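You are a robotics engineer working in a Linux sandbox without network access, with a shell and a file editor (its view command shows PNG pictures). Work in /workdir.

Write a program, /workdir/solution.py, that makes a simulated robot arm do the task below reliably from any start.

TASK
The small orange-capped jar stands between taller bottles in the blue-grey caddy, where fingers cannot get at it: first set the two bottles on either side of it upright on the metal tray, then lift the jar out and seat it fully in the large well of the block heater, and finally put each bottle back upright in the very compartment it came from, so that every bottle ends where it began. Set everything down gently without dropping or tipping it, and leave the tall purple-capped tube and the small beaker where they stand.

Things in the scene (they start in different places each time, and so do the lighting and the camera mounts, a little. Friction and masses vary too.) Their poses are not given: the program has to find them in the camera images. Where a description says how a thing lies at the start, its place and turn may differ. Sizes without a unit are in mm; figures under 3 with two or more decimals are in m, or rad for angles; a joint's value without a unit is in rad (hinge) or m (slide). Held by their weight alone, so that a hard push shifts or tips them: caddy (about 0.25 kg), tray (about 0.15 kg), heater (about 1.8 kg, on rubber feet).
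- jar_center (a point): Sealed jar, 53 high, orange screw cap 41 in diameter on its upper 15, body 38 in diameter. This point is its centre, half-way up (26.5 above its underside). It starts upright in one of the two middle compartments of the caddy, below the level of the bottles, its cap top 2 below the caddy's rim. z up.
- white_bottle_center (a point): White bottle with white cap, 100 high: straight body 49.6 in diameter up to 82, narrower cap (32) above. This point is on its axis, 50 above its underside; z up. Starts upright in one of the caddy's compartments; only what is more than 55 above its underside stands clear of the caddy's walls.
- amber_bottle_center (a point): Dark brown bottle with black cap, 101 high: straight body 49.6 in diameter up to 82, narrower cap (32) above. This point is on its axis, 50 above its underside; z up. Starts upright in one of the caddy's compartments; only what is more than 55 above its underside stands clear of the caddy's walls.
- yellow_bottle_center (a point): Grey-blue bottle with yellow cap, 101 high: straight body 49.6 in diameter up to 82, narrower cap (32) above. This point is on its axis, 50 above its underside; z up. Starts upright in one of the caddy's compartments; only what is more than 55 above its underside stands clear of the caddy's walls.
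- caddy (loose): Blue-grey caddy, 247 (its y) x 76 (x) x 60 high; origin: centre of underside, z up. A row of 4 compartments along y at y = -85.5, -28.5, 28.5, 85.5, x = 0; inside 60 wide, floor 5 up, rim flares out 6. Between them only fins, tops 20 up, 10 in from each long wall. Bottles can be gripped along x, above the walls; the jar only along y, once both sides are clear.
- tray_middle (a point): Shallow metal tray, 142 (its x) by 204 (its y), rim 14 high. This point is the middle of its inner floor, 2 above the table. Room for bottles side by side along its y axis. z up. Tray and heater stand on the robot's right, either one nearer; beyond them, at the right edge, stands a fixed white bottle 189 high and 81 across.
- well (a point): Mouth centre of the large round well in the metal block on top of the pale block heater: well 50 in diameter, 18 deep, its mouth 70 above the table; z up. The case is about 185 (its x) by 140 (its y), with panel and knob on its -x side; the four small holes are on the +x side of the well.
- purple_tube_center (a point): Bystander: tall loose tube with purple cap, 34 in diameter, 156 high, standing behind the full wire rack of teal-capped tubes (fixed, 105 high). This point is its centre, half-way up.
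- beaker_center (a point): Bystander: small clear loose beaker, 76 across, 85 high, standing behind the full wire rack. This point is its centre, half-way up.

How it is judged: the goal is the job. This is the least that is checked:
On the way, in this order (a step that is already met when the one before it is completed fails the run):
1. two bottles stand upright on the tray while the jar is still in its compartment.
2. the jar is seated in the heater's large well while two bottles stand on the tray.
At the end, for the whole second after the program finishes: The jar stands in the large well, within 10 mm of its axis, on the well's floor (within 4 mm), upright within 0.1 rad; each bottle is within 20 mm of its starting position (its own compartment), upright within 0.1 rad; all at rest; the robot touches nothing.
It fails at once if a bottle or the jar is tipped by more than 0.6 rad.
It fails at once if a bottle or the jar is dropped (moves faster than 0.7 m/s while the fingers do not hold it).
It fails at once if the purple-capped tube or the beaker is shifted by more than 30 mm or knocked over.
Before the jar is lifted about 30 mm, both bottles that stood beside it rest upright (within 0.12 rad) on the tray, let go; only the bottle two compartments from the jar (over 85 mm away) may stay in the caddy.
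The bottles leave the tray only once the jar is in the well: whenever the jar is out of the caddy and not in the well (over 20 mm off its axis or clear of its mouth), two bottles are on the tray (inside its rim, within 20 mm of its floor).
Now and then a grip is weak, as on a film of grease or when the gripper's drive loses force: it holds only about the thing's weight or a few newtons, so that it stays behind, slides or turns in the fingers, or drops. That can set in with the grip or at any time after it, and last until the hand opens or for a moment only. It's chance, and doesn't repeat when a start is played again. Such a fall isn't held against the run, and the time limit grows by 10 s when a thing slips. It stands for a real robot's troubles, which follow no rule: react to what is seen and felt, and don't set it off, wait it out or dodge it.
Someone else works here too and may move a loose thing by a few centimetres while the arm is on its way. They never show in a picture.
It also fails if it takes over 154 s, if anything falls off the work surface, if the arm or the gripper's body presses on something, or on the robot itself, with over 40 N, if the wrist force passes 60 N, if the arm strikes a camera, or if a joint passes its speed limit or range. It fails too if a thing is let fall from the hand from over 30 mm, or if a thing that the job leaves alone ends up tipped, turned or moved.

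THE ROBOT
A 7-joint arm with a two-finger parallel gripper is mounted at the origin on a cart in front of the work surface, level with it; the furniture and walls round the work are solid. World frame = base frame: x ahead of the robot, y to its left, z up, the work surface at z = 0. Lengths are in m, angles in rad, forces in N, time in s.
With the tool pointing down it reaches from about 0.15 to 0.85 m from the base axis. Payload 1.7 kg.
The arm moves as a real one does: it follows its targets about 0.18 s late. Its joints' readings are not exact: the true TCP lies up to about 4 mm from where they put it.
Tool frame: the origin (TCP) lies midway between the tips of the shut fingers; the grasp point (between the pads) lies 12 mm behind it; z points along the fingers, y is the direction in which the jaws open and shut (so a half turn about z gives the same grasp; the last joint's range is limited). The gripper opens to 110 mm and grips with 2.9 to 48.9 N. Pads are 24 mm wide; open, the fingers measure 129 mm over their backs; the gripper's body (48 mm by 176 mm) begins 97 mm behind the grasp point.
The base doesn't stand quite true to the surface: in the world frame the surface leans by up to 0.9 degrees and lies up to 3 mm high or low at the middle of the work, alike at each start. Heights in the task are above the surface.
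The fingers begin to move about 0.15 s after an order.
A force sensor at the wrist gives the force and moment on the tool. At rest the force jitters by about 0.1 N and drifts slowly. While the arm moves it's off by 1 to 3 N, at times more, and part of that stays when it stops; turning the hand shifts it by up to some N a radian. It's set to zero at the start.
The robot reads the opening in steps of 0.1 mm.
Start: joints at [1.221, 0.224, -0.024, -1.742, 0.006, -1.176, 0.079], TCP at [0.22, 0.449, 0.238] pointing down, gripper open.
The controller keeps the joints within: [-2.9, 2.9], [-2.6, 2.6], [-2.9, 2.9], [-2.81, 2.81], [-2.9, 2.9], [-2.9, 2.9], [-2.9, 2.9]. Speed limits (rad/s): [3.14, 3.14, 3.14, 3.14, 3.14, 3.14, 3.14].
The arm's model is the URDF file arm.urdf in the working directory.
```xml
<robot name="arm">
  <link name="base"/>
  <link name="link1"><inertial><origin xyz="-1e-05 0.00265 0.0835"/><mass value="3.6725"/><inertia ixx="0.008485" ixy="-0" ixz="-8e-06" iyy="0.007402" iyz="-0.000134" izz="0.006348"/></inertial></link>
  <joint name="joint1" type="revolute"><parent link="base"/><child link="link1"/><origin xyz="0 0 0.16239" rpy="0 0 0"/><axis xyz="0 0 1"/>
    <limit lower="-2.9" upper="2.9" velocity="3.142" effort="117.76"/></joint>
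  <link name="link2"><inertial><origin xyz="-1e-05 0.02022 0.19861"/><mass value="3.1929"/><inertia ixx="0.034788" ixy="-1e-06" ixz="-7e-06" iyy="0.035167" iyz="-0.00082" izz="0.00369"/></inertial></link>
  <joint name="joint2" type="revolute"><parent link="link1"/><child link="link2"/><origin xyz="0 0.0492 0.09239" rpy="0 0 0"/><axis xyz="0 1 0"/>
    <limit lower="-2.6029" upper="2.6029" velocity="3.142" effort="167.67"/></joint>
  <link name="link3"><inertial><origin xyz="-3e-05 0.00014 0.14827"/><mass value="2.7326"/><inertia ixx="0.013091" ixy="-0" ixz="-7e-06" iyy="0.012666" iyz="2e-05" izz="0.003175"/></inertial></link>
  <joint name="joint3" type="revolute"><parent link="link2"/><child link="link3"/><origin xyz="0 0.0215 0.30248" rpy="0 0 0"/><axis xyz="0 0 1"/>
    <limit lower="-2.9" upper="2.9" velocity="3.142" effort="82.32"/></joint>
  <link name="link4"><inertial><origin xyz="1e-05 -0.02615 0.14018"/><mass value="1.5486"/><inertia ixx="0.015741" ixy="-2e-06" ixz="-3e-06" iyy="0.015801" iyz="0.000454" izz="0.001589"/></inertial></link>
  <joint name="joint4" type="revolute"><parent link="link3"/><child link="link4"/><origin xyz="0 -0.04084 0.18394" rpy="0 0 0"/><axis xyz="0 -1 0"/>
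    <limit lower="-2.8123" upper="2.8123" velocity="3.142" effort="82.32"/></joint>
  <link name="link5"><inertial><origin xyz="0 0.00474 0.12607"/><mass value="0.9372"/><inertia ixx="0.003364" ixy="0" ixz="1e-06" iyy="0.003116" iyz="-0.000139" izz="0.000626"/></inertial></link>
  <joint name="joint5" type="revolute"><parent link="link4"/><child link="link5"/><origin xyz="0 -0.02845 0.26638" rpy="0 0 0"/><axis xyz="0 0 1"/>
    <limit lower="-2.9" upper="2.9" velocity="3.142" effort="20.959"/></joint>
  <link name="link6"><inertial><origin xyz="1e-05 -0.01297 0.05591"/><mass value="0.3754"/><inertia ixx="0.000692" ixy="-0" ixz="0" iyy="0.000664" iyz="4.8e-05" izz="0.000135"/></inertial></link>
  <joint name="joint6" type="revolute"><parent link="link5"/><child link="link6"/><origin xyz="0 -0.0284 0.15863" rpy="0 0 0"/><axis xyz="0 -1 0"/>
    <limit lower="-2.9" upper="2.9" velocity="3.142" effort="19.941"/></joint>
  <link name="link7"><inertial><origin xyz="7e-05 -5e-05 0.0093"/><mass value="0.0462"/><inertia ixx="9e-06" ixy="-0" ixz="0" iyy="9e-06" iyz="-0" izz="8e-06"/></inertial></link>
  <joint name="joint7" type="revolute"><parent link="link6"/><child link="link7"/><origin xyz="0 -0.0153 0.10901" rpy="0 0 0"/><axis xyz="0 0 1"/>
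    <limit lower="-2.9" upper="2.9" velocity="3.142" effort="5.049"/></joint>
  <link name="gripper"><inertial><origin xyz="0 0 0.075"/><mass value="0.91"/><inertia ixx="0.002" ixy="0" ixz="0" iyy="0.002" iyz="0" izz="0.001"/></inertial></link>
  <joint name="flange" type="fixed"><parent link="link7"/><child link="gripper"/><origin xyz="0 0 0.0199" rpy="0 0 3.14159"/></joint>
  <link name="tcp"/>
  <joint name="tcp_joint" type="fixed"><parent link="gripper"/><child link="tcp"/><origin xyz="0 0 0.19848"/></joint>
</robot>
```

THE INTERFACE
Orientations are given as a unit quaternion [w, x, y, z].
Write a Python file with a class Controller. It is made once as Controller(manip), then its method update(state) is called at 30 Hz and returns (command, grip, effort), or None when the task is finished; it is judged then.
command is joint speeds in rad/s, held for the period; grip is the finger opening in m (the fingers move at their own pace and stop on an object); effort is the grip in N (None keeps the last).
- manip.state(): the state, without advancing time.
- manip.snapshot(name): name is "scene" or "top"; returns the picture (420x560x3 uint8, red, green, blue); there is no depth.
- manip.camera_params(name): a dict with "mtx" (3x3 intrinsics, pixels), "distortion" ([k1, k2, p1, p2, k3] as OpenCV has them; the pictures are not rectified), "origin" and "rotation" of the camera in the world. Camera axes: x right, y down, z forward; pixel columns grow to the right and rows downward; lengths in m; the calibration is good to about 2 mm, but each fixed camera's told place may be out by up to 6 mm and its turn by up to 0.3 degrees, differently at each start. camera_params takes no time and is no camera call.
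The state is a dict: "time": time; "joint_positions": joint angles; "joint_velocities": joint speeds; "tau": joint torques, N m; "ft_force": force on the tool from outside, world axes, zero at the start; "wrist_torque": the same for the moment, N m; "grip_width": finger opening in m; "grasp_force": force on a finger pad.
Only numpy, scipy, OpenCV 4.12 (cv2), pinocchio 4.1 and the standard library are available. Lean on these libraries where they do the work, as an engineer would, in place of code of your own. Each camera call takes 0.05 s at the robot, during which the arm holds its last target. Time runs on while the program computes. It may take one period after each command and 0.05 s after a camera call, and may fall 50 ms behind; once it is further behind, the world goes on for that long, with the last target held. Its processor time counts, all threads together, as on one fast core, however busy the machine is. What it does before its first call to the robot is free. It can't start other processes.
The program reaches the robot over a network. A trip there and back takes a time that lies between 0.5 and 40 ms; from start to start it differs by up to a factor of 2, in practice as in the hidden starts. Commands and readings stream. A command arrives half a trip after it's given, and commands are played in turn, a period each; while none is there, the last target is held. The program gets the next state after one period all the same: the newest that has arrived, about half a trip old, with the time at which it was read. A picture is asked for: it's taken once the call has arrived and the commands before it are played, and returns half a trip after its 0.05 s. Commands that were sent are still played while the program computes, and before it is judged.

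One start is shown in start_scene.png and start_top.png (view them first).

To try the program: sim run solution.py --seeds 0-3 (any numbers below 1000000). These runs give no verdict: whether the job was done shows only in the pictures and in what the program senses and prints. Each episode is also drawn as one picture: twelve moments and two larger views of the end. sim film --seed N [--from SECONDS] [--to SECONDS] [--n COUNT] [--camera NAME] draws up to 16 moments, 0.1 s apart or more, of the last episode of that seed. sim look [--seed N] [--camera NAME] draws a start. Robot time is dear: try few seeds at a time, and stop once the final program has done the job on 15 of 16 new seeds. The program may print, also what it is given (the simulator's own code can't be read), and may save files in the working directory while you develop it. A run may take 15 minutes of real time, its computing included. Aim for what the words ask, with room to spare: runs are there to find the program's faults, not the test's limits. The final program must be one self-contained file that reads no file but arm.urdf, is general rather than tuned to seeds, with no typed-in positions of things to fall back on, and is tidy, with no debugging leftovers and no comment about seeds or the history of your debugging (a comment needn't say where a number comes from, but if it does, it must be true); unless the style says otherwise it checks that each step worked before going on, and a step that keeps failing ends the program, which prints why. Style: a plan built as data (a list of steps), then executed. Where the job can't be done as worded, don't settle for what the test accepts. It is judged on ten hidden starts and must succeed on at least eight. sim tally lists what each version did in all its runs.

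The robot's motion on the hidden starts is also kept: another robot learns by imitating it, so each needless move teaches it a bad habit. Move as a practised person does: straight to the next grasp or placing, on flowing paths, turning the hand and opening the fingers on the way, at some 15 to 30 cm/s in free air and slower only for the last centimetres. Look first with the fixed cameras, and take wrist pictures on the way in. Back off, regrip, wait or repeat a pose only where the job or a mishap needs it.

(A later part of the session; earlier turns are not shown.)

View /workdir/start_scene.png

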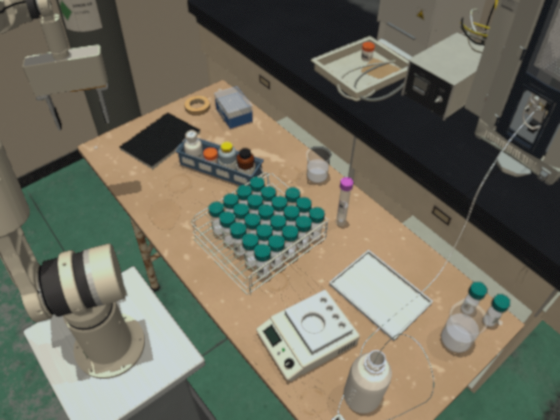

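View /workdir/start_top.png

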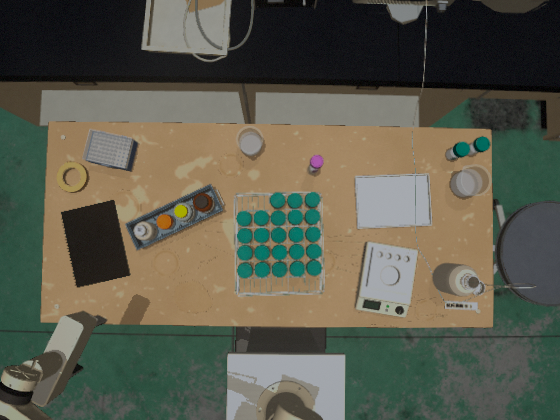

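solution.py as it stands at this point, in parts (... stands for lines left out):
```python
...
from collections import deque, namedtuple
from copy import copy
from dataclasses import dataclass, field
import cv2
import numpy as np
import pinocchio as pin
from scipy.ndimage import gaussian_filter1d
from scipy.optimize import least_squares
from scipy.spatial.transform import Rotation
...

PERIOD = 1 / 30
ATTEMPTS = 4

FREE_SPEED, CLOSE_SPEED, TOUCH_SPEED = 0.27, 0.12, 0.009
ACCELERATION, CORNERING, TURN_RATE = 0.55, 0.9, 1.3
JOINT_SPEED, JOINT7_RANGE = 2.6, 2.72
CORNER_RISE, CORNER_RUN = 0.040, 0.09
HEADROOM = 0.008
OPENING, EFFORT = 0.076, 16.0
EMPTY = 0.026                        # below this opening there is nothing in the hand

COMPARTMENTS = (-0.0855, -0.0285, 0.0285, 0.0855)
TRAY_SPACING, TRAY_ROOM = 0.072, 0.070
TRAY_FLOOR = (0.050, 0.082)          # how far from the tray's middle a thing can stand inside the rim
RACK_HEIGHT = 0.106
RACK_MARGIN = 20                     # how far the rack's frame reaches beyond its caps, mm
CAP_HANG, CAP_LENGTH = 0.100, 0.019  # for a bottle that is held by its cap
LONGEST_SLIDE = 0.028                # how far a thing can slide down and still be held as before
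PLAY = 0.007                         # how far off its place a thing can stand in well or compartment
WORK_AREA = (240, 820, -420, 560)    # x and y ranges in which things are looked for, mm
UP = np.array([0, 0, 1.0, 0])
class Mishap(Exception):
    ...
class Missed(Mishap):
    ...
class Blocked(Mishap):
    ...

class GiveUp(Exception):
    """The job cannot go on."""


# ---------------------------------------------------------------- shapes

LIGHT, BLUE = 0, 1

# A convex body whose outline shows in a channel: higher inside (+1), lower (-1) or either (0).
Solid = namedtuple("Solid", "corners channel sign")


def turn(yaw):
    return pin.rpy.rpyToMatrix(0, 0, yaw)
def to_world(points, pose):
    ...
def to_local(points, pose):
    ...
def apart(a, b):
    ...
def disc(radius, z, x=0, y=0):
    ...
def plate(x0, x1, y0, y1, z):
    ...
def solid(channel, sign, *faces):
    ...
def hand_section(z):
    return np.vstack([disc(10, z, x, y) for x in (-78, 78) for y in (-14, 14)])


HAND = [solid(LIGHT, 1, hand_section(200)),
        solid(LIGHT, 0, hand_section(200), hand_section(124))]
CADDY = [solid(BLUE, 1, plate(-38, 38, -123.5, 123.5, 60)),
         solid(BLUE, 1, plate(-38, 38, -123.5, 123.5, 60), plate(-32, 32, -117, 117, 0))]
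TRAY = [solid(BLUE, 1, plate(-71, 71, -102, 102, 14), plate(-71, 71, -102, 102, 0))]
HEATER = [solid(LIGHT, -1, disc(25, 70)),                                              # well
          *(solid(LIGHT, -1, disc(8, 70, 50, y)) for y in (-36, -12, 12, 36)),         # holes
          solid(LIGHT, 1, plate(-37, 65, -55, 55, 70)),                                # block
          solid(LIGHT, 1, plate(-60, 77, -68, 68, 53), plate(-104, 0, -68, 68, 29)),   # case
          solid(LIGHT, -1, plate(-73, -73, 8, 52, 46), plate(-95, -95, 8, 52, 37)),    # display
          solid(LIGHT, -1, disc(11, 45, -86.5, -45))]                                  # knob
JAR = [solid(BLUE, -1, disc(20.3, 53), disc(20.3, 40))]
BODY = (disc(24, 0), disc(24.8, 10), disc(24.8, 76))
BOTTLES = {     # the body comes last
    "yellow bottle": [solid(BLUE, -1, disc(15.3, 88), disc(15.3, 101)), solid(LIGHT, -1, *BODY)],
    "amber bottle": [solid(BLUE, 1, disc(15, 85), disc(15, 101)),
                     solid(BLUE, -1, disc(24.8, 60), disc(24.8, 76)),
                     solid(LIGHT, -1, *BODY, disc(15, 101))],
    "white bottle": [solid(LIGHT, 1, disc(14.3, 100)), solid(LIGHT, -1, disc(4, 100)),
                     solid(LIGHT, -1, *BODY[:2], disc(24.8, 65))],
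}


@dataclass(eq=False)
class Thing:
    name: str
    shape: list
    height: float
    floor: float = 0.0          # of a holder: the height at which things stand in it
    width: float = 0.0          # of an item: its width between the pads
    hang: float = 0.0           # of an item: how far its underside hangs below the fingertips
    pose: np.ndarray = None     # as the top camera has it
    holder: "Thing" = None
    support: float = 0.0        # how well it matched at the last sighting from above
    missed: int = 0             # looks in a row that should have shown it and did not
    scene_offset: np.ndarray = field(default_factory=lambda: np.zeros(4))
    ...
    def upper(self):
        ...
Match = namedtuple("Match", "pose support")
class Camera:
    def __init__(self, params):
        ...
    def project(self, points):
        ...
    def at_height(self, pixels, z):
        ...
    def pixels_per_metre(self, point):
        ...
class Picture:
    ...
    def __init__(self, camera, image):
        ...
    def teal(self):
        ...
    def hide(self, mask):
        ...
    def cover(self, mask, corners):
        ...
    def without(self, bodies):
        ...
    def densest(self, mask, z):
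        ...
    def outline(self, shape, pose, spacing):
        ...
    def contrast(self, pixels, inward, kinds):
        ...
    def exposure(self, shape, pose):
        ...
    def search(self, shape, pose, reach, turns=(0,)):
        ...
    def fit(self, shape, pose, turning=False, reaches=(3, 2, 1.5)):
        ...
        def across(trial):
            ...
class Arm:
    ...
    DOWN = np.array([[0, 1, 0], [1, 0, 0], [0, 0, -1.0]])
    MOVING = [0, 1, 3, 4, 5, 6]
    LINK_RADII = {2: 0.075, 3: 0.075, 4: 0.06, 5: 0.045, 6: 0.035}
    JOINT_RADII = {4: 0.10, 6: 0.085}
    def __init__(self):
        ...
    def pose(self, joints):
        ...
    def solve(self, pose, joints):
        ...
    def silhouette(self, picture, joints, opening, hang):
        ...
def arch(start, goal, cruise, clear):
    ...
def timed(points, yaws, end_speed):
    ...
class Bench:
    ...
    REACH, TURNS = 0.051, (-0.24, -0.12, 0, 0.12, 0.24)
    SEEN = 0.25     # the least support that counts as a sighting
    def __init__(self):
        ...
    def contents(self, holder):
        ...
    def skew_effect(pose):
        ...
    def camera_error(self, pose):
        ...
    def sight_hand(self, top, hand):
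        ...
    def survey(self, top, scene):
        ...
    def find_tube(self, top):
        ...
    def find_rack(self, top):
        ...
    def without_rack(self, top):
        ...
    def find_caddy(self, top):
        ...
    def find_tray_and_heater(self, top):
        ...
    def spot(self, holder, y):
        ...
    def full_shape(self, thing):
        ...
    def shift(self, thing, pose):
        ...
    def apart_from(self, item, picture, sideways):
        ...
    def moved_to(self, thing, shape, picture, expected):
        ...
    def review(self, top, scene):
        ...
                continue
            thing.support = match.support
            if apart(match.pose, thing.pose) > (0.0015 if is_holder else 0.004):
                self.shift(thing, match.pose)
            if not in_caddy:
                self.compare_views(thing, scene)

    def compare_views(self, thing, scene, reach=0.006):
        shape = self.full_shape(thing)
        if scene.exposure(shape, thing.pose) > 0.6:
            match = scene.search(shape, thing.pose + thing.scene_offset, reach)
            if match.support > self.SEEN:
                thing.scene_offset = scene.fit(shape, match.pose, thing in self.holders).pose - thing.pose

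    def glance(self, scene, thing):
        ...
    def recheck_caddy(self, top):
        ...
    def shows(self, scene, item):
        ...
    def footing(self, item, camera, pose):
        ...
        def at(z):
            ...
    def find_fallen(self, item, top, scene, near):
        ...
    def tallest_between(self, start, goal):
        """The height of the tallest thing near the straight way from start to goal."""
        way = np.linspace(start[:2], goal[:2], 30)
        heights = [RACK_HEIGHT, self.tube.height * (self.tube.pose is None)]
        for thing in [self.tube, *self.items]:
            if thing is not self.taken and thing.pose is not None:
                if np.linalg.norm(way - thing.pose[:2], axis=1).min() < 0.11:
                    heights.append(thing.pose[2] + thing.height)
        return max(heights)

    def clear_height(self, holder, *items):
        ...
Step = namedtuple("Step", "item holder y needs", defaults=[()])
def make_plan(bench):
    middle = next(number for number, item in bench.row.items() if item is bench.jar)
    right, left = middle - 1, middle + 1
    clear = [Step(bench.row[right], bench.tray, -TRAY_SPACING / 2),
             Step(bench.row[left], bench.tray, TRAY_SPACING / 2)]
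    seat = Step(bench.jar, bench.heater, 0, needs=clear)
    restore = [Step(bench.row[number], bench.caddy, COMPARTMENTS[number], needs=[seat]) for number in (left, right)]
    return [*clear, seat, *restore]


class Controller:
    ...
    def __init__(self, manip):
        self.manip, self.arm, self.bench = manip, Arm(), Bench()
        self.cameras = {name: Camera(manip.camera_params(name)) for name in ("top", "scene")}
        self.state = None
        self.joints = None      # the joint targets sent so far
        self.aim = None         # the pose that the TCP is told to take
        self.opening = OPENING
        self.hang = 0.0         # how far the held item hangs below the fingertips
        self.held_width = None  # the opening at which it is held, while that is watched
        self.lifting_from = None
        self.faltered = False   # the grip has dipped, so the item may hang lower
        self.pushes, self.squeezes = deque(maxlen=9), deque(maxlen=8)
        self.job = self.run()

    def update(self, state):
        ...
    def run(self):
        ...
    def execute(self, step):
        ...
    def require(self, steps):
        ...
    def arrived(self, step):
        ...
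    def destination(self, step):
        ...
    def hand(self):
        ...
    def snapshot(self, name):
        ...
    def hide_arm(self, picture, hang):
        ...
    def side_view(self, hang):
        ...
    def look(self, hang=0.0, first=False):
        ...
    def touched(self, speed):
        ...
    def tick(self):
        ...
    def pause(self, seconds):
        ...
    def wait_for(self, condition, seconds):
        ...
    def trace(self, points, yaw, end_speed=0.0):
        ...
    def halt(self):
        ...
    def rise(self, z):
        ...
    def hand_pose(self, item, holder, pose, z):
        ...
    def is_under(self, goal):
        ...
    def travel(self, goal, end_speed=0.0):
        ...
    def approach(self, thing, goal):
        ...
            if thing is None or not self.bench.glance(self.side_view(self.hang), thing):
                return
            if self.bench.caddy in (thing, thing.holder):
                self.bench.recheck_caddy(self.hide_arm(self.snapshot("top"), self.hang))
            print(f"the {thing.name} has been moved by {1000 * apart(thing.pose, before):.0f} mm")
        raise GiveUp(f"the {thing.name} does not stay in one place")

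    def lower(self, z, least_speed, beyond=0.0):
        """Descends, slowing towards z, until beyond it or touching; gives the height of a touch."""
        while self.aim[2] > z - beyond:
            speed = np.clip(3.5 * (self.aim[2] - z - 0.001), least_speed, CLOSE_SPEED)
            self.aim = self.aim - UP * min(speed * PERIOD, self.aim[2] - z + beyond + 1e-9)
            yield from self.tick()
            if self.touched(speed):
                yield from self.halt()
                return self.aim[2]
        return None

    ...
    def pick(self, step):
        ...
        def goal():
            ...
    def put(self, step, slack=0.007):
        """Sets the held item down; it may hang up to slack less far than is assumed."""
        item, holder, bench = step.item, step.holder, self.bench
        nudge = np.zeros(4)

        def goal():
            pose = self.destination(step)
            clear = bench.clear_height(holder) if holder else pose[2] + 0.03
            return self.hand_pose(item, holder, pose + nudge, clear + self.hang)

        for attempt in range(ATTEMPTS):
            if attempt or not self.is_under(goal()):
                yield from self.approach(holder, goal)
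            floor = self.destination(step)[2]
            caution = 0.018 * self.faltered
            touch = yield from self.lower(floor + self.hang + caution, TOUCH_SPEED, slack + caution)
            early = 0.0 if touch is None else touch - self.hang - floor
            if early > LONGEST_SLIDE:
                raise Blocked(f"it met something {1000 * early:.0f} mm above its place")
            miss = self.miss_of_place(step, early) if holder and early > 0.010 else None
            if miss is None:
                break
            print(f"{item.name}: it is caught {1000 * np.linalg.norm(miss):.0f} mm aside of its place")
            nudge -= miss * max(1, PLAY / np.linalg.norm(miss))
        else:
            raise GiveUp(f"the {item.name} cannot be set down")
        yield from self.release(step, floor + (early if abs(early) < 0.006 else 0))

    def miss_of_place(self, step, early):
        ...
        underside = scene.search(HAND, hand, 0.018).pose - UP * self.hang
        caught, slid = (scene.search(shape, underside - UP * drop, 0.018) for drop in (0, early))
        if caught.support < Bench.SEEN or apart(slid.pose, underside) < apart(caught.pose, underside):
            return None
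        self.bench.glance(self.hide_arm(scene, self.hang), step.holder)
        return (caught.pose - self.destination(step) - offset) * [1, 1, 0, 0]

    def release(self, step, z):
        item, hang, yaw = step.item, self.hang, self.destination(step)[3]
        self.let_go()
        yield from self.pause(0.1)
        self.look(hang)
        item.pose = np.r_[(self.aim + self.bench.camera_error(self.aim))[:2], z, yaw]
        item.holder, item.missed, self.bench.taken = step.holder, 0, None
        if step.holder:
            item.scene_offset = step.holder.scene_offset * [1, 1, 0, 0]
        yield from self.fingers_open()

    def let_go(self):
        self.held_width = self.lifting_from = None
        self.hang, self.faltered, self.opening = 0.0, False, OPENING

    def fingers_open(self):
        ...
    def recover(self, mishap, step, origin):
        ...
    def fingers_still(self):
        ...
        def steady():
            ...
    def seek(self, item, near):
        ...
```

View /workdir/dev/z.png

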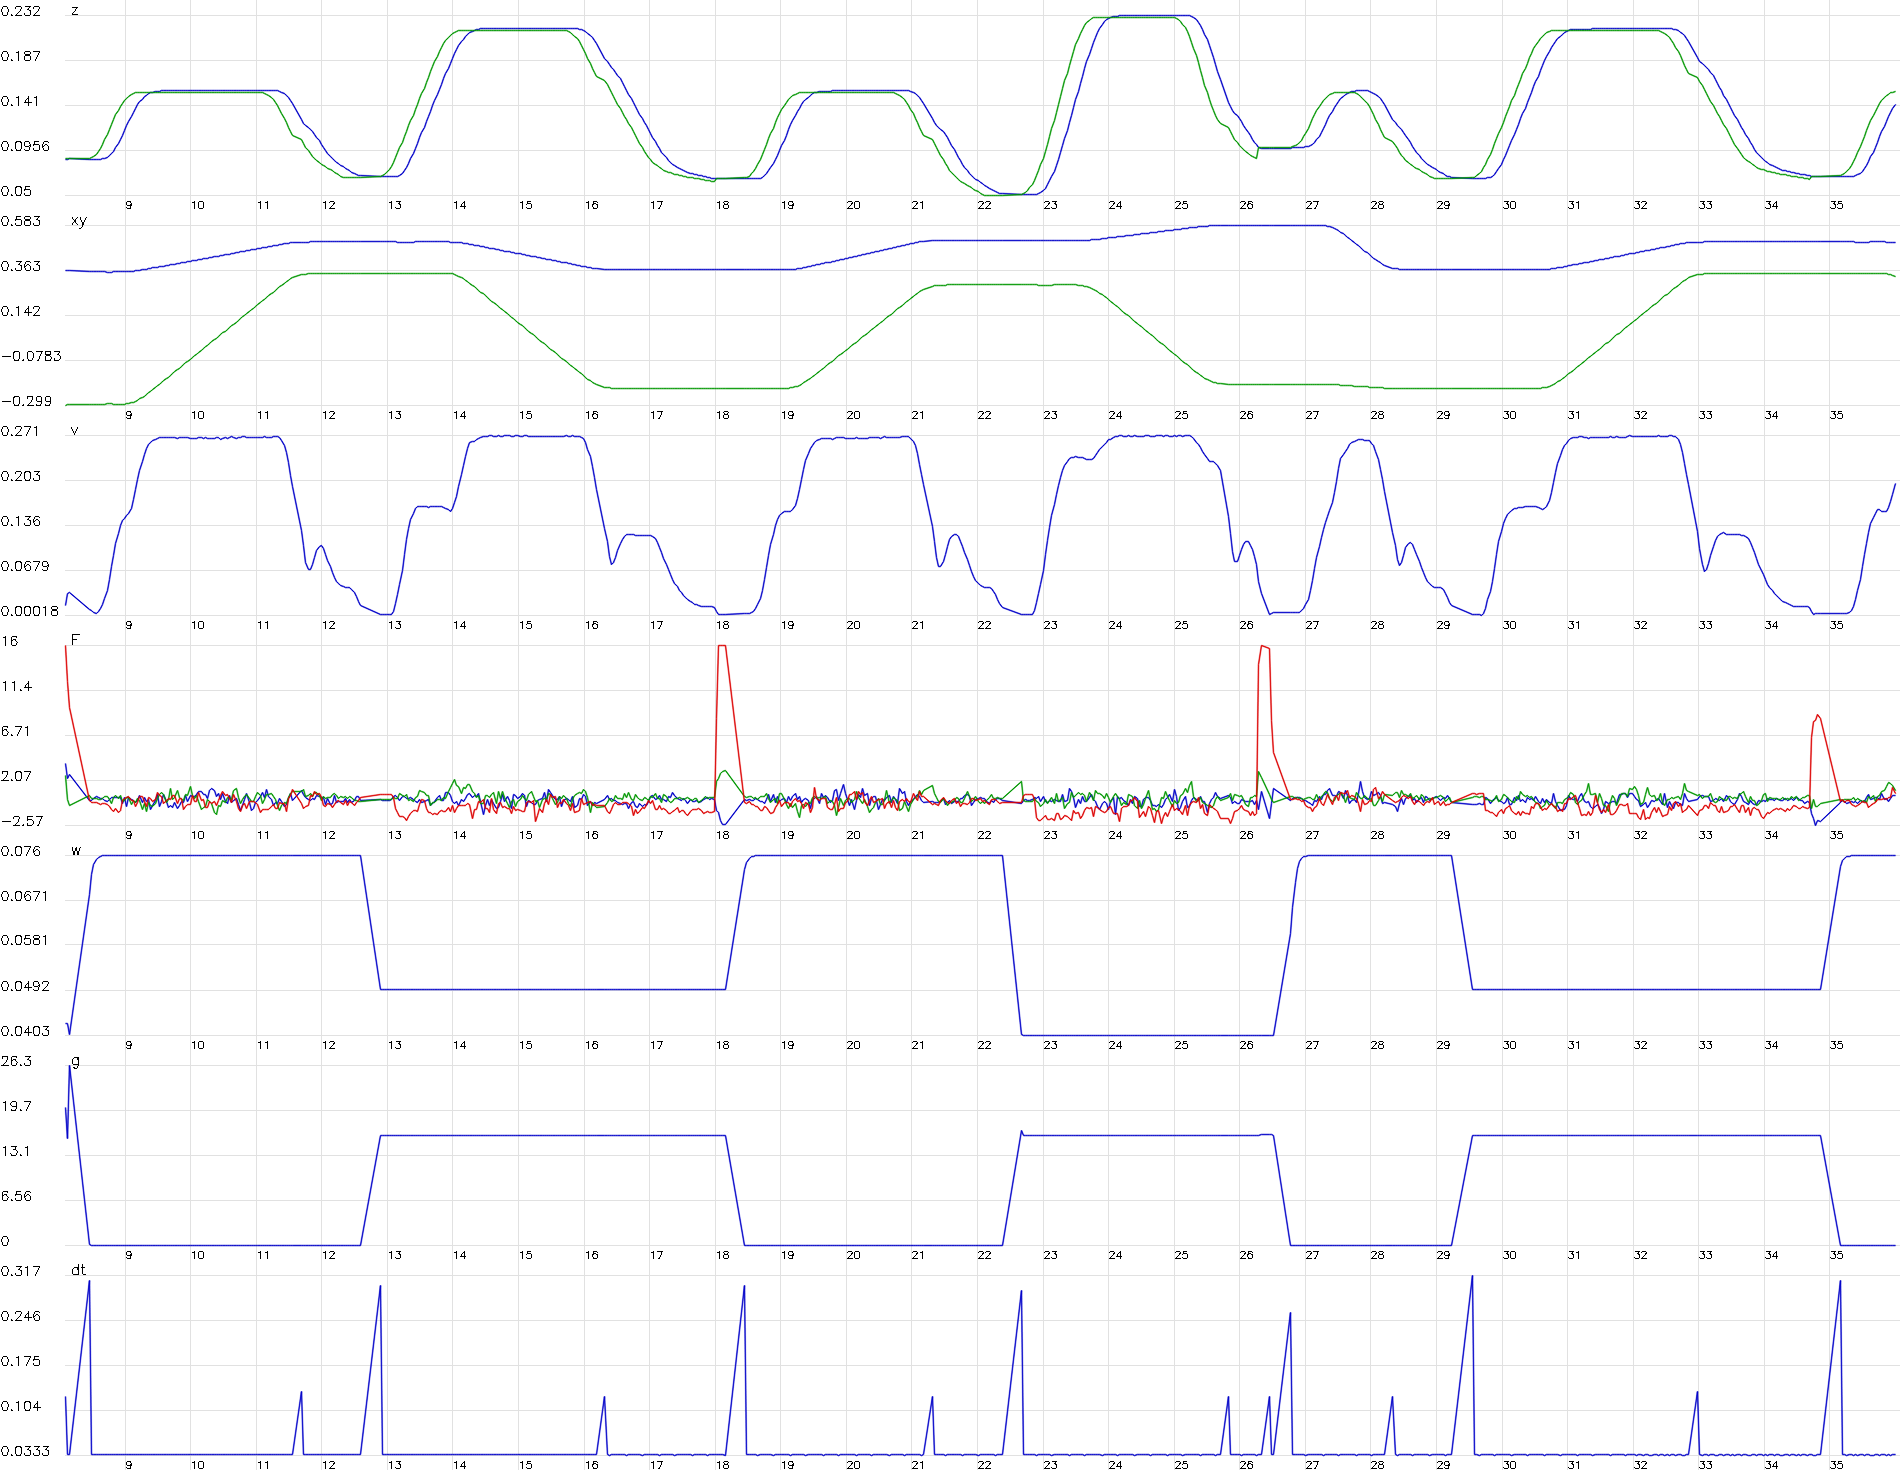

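```bash
cd /workdir; python3 - <<'E'
s=open('solution.py').read()
def rep(a,b):
    global s
    assert s.count(a)==1,(s.count(a),a); s=s.replace(a,b)
rep("self.release(step, floor + (early if abs(early) < 0.006 else 0))","self.release(step, floor + (early if abs(early) < 0.006 else 0), nudge)")
rep("    def release(self, step, z):\n",'    def release(self, step, z, nudge):\n        """Opens the hand and notes that the item stands under it, on a floor at height z."""\n')
rep("(self.aim + self.bench.camera_error(self.aim))[:2], z, yaw]","(self.aim + self.bench.camera_error(self.aim) - nudge)[:2], z, yaw]")
rep("""        heights = [RACK_HEIGHT, self.tube.height * (self.tube.pose is None)]
        for thing in [self.tube, *self.items]:
            if thing is not self.taken and thing.pose is not None:
                if np.linalg.norm(way - thing.pose[:2], axis=1).min() < 0.11:
                    heights.append(thing.pose[2] + thing.height)
        return max(heights)
""","""        if self.tube.pose is None:      # unseen, so it may be anywhere
            return self.tube.height
        near = [thing for thing in [self.tube, *self.items] if thing is not self.taken
                and np.linalg.norm(way - thing.pose[:2], axis=1).min() < 0.11]
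        return max([RACK_HEIGHT] + [thing.pose[2] + thing.height for thing in near])
""")
rep("""    restore = [Step(bench.row[number], bench.caddy, COMPARTMENTS[number], needs=[seat]) for number in (left, right)]""","""    restore = [Step(bench.row[number], bench.caddy, COMPARTMENTS[number], needs=[seat])
               for number in (left, right)]""")
rep("CORNER_RISE, CORNER_RUN = 0.040, 0.09\nHEADROOM = 0.008\n","CORNER_RISE, CORNER_RUN = 0.04, 0.09  # size of the rounded corners of a path\nHEADROOM = 0.008                     # above the tallest thing, before moving sideways\n")
rep("TRAY_SPACING, TRAY_ROOM = 0.072, 0.070\n","TRAY_SPACING = 0.072                 # between the two bottles on the tray\nTRAY_ROOM = 0.070                    # how far from the tray's middle a bottle is set at most\n")
rep("        self.lifting_from = None\n        self.faltered","        self.lifting_from = None  # where it was picked up, while the grip's force is watched\n        self.faltered")
rep("    def lower(self, z, least_speed","    def lower(self, z, least_speed")
rep("    def compare_views(self, thing, scene, reach=0.006):\n",'    def compare_views(self, thing, scene, reach=0.006):\n        """Notes how far the scene camera puts a thing from where the top camera does."""\n')
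rep("    scene_offset: np.ndarray = field(default_factory=lambda: np.zeros(4))","    scene_offset: np.ndarray = field(default_factory=lambda: np.zeros(4))   # scene camera less top")
rep("LIGHT, BLUE = 0, 1\n","LIGHT, BLUE = 0, 1      # channels: brightness, and blue against red, which shadows barely change\n")
open('solution.py','w').write(s)
E
sed -n '488,618p;900,1020p' solution.py; sim run solution.py --seeds 100-107
```

```text
            cv2.circle(depth, pixel, 48, 0, -1)
            point = top.camera.at_height(pixel, 0.03)[0]
            if point[1] < 0:
                places.append(np.r_[point[:2], 0, 0])
        if len(places) < 2:
            raise GiveUp("the tray and the heater are not both in sight")
        turns = np.arange(-0.5, 0.55, 0.1)
        trays = [top.search(TRAY, place, self.REACH, turns) for place in places]
        which = int(trays[1].support > trays[0].support)
        for thing, match in ((self.tray, trays[which]),
                             (self.heater, top.search(HEATER, places[1 - which], self.REACH, turns))):
            if match.support < self.SEEN:
                raise GiveUp(f"the {thing.name} is not in sight")
            thing.pose = match.pose

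    def spot(self, holder, y):
        """The pose of a thing standing in a holder at y on its middle line."""
        return np.r_[to_world([0, y, holder.floor], holder.pose), holder.pose[3]]

    def full_shape(self, thing):
        """The caddy is known by what stands in it as well as by its walls."""
        shape = list(thing.shape)
        if thing is self.caddy:
            for item in self.contents(thing):
                shift = to_local(item.pose[:3], thing.pose)
                shape += [part._replace(corners=part.corners + shift) for part in item.upper]
        return shape

    def shift(self, thing, pose):
        """Gives a thing a new pose; what stands in it goes along."""
        for item in self.contents(thing):
            item.pose = np.r_[to_world(to_local(item.pose[:3], thing.pose), pose), pose[3]]
        thing.pose = pose

    def apart_from(self, item, picture, sideways):
        """The picture with the other standing items hidden."""
        return picture.without(
            to_world(np.vstack([part.corners for part in other.shape]), other.pose + sideways * other.scene_offset)
            for other in self.items if other not in (item, self.taken))

    def moved_to(self, thing, shape, picture, expected):
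        """A thing's new pose, if the picture clearly favours that over the expected one."""
        turning = thing in self.holders
        here = picture.fit(shape, expected, turning, reaches=(1.5,))
        there = picture.search(shape, expected, self.REACH, self.TURNS if turning else (0,))
        far = apart(there.pose, expected) > 0.011 or abs(there.pose[3] - expected[3]) > 0.1
        return there.pose if far and there.support > max(1.25 * here.support, 0.35) else None

    def review(self, top, scene):
        """Updates all that the top camera has a clear view of, and notes how the other sees it."""
        self.find_tube(top)
        top = self.without_rack(top)
        for thing in self.holders + self.items:
            is_holder, in_caddy = thing in self.holders, thing.holder is self.caddy
            shape = thing.upper if in_caddy else self.full_shape(thing)
            if thing is self.taken or top.exposure(shape, thing.pose) < (0.7 if is_holder else 0.85):
                continue
            view = top if is_holder else self.apart_from(thing, top, False)
            pose = None if in_caddy else self.moved_to(thing, shape, view, thing.pose)
            match = view.fit(shape, thing.pose if pose is None else pose, is_holder)
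            thing.missed = 0 if match.support > self.SEEN else thing.missed + 1
            if thing.missed:
                continue
            thing.support = match.support
            if apart(match.pose, thing.pose) > (0.0015 if is_holder else 0.004):
                self.shift(thing, match.pose)
            if not in_caddy:
                self.compare_views(thing, scene)

    def compare_views(self, thing, scene, reach=0.006):
        """Notes how far the scene camera puts a thing from where the top camera does."""
        shape = self.full_shape(thing)
        if scene.exposure(shape, thing.pose) > 0.6:
            match = scene.search(shape, thing.pose + thing.scene_offset, reach)
            if match.support > self.SEEN:
                thing.scene_offset = scene.fit(shape, match.pose, thing in self.holders).pose - thing.pose

    def glance(self, scene, thing):
        """Follows a thing and its holder in the scene camera; tells whether it has been moved."""
        before = thing.pose
        if thing.holder is not None:
            self.glance(scene, thing.holder)
        if thing.holder is not self.caddy:
            view = scene if thing in self.holders else self.apart_from(thing, scene, True)
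            pose = self.moved_to(thing, self.full_shape(thing), view, thing.pose + thing.scene_offset)
            if pose is not None:
                self.shift(thing, pose - thing.scene_offset)
        return thing.pose is not before

    def recheck_caddy(self, top):
        """The side view can mistake the caddy's place along its length, so the top view decides."""
        shape = self.full_shape(self.caddy)
        match = self.without_rack(top).search(shape, self.caddy.pose, self.REACH, self.TURNS)
        if match.support > 0.5:
            self.caddy.scene_offset = self.caddy.scene_offset + self.caddy.pose - match.pose
            self.shift(self.caddy, match.pose)

    def shows(self, scene, item):
        """Whether the scene camera sees an item upright in its place."""
        return scene.search(item.upper, item.pose + item.holder.scene_offset, 0.006).support > self.SEEN

    def footing(self, item, camera, pose):
        """The holder and the true pose of an item that the camera matched at pose."""
        pixel = camera.project(pose[:3] + [0, 0, item.height])

        def at(z):
            return np.r_[camera.at_height(pixel, z + item.height)[0, :2], z, 0]

        if item is self.jar and apart(at(self.heater.floor), self.heater.pose) < PLAY:
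            return self.heater, at(self.heater.floor)
        for holder, half in ((self.caddy, (0.02, 0.105)), (self.tray, TRAY_FLOOR)):
            if (np.abs(to_local(at(holder.floor)[:3], holder.pose)[:2]) < half).all():
                return holder, at(holder.floor) + [0, 0, 0, holder.pose[3]]
        if (np.abs(to_local(at(self.heater.height)[:3], self.heater.pose)[:2]) < 0.06).all():
            return None, at(self.heater.height)
        inside = cv2.pointPolygonTest(self.rack[:, :2].astype(np.float32), at(RACK_HEIGHT)[:2].tolist(), True)
        return None, at(RACK_HEIGHT if inside > -0.005 else 0)

    def find_fallen(self, item, top, scene, near):
        """Looks for an item standing somewhere near where it was lost; both cameras must agree."""
        top, scene = self.apart_from(item, top, False), self.apart_from(item, scene, True)
        offset = min(self.holders, key=lambda holder: apart(holder.pose, near)).scene_offset * [1, 1, 0, 0]
        found = []
        for x, y in 0.07 * np.mgrid[-2:3, -2:3].reshape(2, -1).T:
            match = top.search(item.shape, np.r_[near[:2] + [x, y], 0, 0], self.REACH)
            holder, pose = self.footing(item, top.camera, match.pose)
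            shape = item.upper if holder is self.caddy else item.shape
            above, aside = top.fit(shape, pose), scene.search(shape, pose + offset, 0.009)
            if above.support > 0.75 * item.support and aside.support > 0.35:
                found.append((above.support + aside.support, holder, above.pose, aside.pose))
        if not found:
        def goal():
            pose = self.destination(step)
            clear = bench.clear_height(holder) if holder else pose[2] + 0.03
            return self.hand_pose(item, holder, pose + nudge, clear + self.hang)

        for attempt in range(ATTEMPTS):
            if attempt or not self.is_under(goal()):
                yield from self.approach(holder, goal)
            floor = self.destination(step)[2]
            caution = 0.018 * self.faltered
            touch = yield from self.lower(floor + self.hang + caution, TOUCH_SPEED, slack + caution)
            early = 0.0 if touch is None else touch - self.hang - floor
            if early > LONGEST_SLIDE:
                raise Blocked(f"it met something {1000 * early:.0f} mm above its place")
            miss = self.miss_of_place(step, early) if holder and early > 0.010 else None
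            if miss is None:
                break
            print(f"{item.name}: it is caught {1000 * np.linalg.norm(miss):.0f} mm aside of its place")
            nudge -= miss * max(1, PLAY / np.linalg.norm(miss))
        else:
            raise GiveUp(f"the {item.name} cannot be set down")
        yield from self.release(step, floor + (early if abs(early) < 0.006 else 0), nudge)

    def miss_of_place(self, step, early):
        """After an early touch: how far aside the item is caught, or None if it just hangs low."""
        scene, shape, offset = self.snapshot("scene"), step.item.upper, step.holder.scene_offset
        hand = self.hand() + self.bench.camera_error(self.aim) + offset * [1, 1, 0, 0]
        underside = scene.search(HAND, hand, 0.018).pose - UP * self.hang
        caught, slid = (scene.search(shape, underside - UP * drop, 0.018) for drop in (0, early))
        if caught.support < Bench.SEEN or apart(slid.pose, underside) < apart(caught.pose, underside):
            return None
        self.bench.glance(self.hide_arm(scene, self.hang), step.holder)
        return (caught.pose - self.destination(step) - offset) * [1, 1, 0, 0]

    def release(self, step, z, nudge):
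        """Opens the hand and notes that the item stands under it, on a floor at height z."""
        item, hang, yaw = step.item, self.hang, self.destination(step)[3]
        self.let_go()
        yield from self.pause(0.1)
        self.look(hang)
        item.pose = np.r_[(self.aim + self.bench.camera_error(self.aim) - nudge)[:2], z, yaw]
        item.holder, item.missed, self.bench.taken = step.holder, 0, None
        if step.holder:
            item.scene_offset = step.holder.scene_offset * [1, 1, 0, 0]
        yield from self.fingers_open()

    def let_go(self):
        self.held_width = self.lifting_from = None
        self.hang, self.faltered, self.opening = 0.0, False, OPENING

    def fingers_open(self):
        if not (yield from self.wait_for(lambda: self.state["grip_width"] > OPENING - 0.012, 2.0)):
            raise GiveUp("the fingers do not open")

    def recover(self, mishap, step, origin):
        """Leaves the hand empty and the item standing in a known place."""
        item, near = step.item, self.hand()
        lifted = self.bench.taken is item
        for attempt in range(ATTEMPTS if lifted else 0):
            self.held_width = self.lifting_from = None
            yield from self.halt()
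            yield from self.fingers_still()
            width = self.state["grip_width"]
            if width < EMPTY:
                break
            if attempt == ATTEMPTS - 1:
                raise GiveUp(f"the {item.name} cannot be set down anywhere")
            by_cap = item is not self.bench.jar and width < item.width - 0.004
            self.hang, self.held_width = CAP_HANG if by_cap else item.hang, width
            ends = [origin] if isinstance(mishap, Blocked) else [origin, step]
            nearer = min(ends, key=lambda end: apart(self.aim, self.destination(end)))
            try:
                return (yield from self.put(nearer, slack=0.007 + CAP_LENGTH * by_cap))
            except Mishap as again:
                print(f"{item.name}: {again}")
                mishap, near = again, self.hand()
        stayed_behind = (lifted and near[2] < item.pose[2] + item.height + 0.02
                         and apart(near + self.bench.camera_error(near), item.pose) < 0.006)
        self.let_go()
        yield from self.fingers_open()
        if stayed_behind:
            item.holder, self.bench.taken = origin.holder, None
        elif lifted or isinstance(mishap, Missed):
            yield from self.seek(item, near)

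    def fingers_still(self):
        widths = deque(maxlen=4)

        def steady():
            widths.append(self.state["grip_width"])
            return widths[-1] < EMPTY or (len(widths) == widths.maxlen and np.ptp(widths) < 0.0005)

        yield from self.wait_for(steady, 1.0)

    def seek(self, item, near):
        """Swings the arm to the left, out of the cameras' way, and finds where an item stands."""
        bearing = np.arctan2(self.aim[1], self.aim[0])
        aside = min(bearing + 0.7, 1.2)
        height = max(self.aim[2], self.bench.tube.height + 0.03)
        yield from self.travel(np.array([0.4 * np.cos(aside), 0.4 * np.sin(aside), height,
                                         self.aim[3] + aside - bearing]))
        for _ in range(ATTEMPTS):
            yield from self.pause(0.3)
            if self.bench.find_fallen(item, *self.look(), near):
                return
        raise GiveUp(f"the {item.name} fell and is not to be seen standing upright")
seed 100: ran (49.55 s, 1.67 s of it while the program computed)
  peaks (forces smoothed over 0.04 s; joint_speed as a share of its limit): {'wrist_N': 11.11, 'joint_speed': 0.32}
  printed:
    done
seed 101: ran (51.68 s, 1.44 s of it while the program computed)
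  peaks (forces smoothed over 0.04 s; joint_speed as a share of its limit): {'wrist_N': 9.95, 'joint_speed': 0.32}
  printed:
    done
seed 102: ran (51.28 s, 1.49 s of it while the program computed)
  peaks (forces smoothed over 0.04 s; joint_speed as a share of its limit): {'wrist_N': 8.97, 'joint_speed': 0.5}; upsets: ['tray was moved 26 mm at 6.3 s']
  printed:
    the tray has been moved by 26 mm
    done
seed 103: ran (52.46 s, 1.58 s of it while the program computed)
  peaks (forces smoothed over 0.04 s; joint_speed as a share of its limit): {'wrist_N': 13.54, 'joint_speed': 0.43}; upsets: ['tray was moved 18 mm at 6.9 s']
  printed:
    the tray has been moved by 18 mm
    done
seed 104: ran (50.8 s, 1.55 s of it while the program computed)
  peaks (forces smoothed over 0.04 s; joint_speed as a share of its limit): {'wrist_N': 8.76, 'joint_speed': 0.52}
  printed:
    done
seed 105: ran (49.9 s, 1.52 s of it while the program computed)
  peaks (forces smoothed over 0.04 s; joint_speed as a share of its limit): {'wrist_N': 9.72, 'joint_speed': 0.48}; upsets: ['tray was moved 29 mm at 6.9 s']
  printed:
    the tray has been moved by 29 mm
    done
seed 106: ran (47.4 s, 1.37 s of it while the program computed)
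  peaks (forces smoothed over 0.04 s; joint_speed as a share of its limit): {'wrist_N': 11.69, 'joint_speed': 0.35}
  printed:
    done
seed 107: ran (51.53 s, 1.71 s of it while the program computed)
  peaks (forces smoothed over 0.04 s; joint_speed as a share of its limit): {'wrist_N': 15.05, 'joint_speed': 0.31}
  printed:
    done
seed 100 drawn, picture: /workdir/pics/film_111_100.png
seed 101 drawn, picture: /workdir/pics/film_111_101.png
seed 102 drawn, picture: /workdir/pics/film_111_102.png
seed 103 drawn, picture: /workdir/pics/film_111_103.png
seed 104 drawn, picture: /workdir/pics/film_111_104.png
seed 105 drawn, picture: /workdir/pics/film_111_105.png
seed 106 drawn, picture: /workdir/pics/film_111_106.png
seed 107 drawn, picture: /workdir/pics/film_111_107.png
8 run
```

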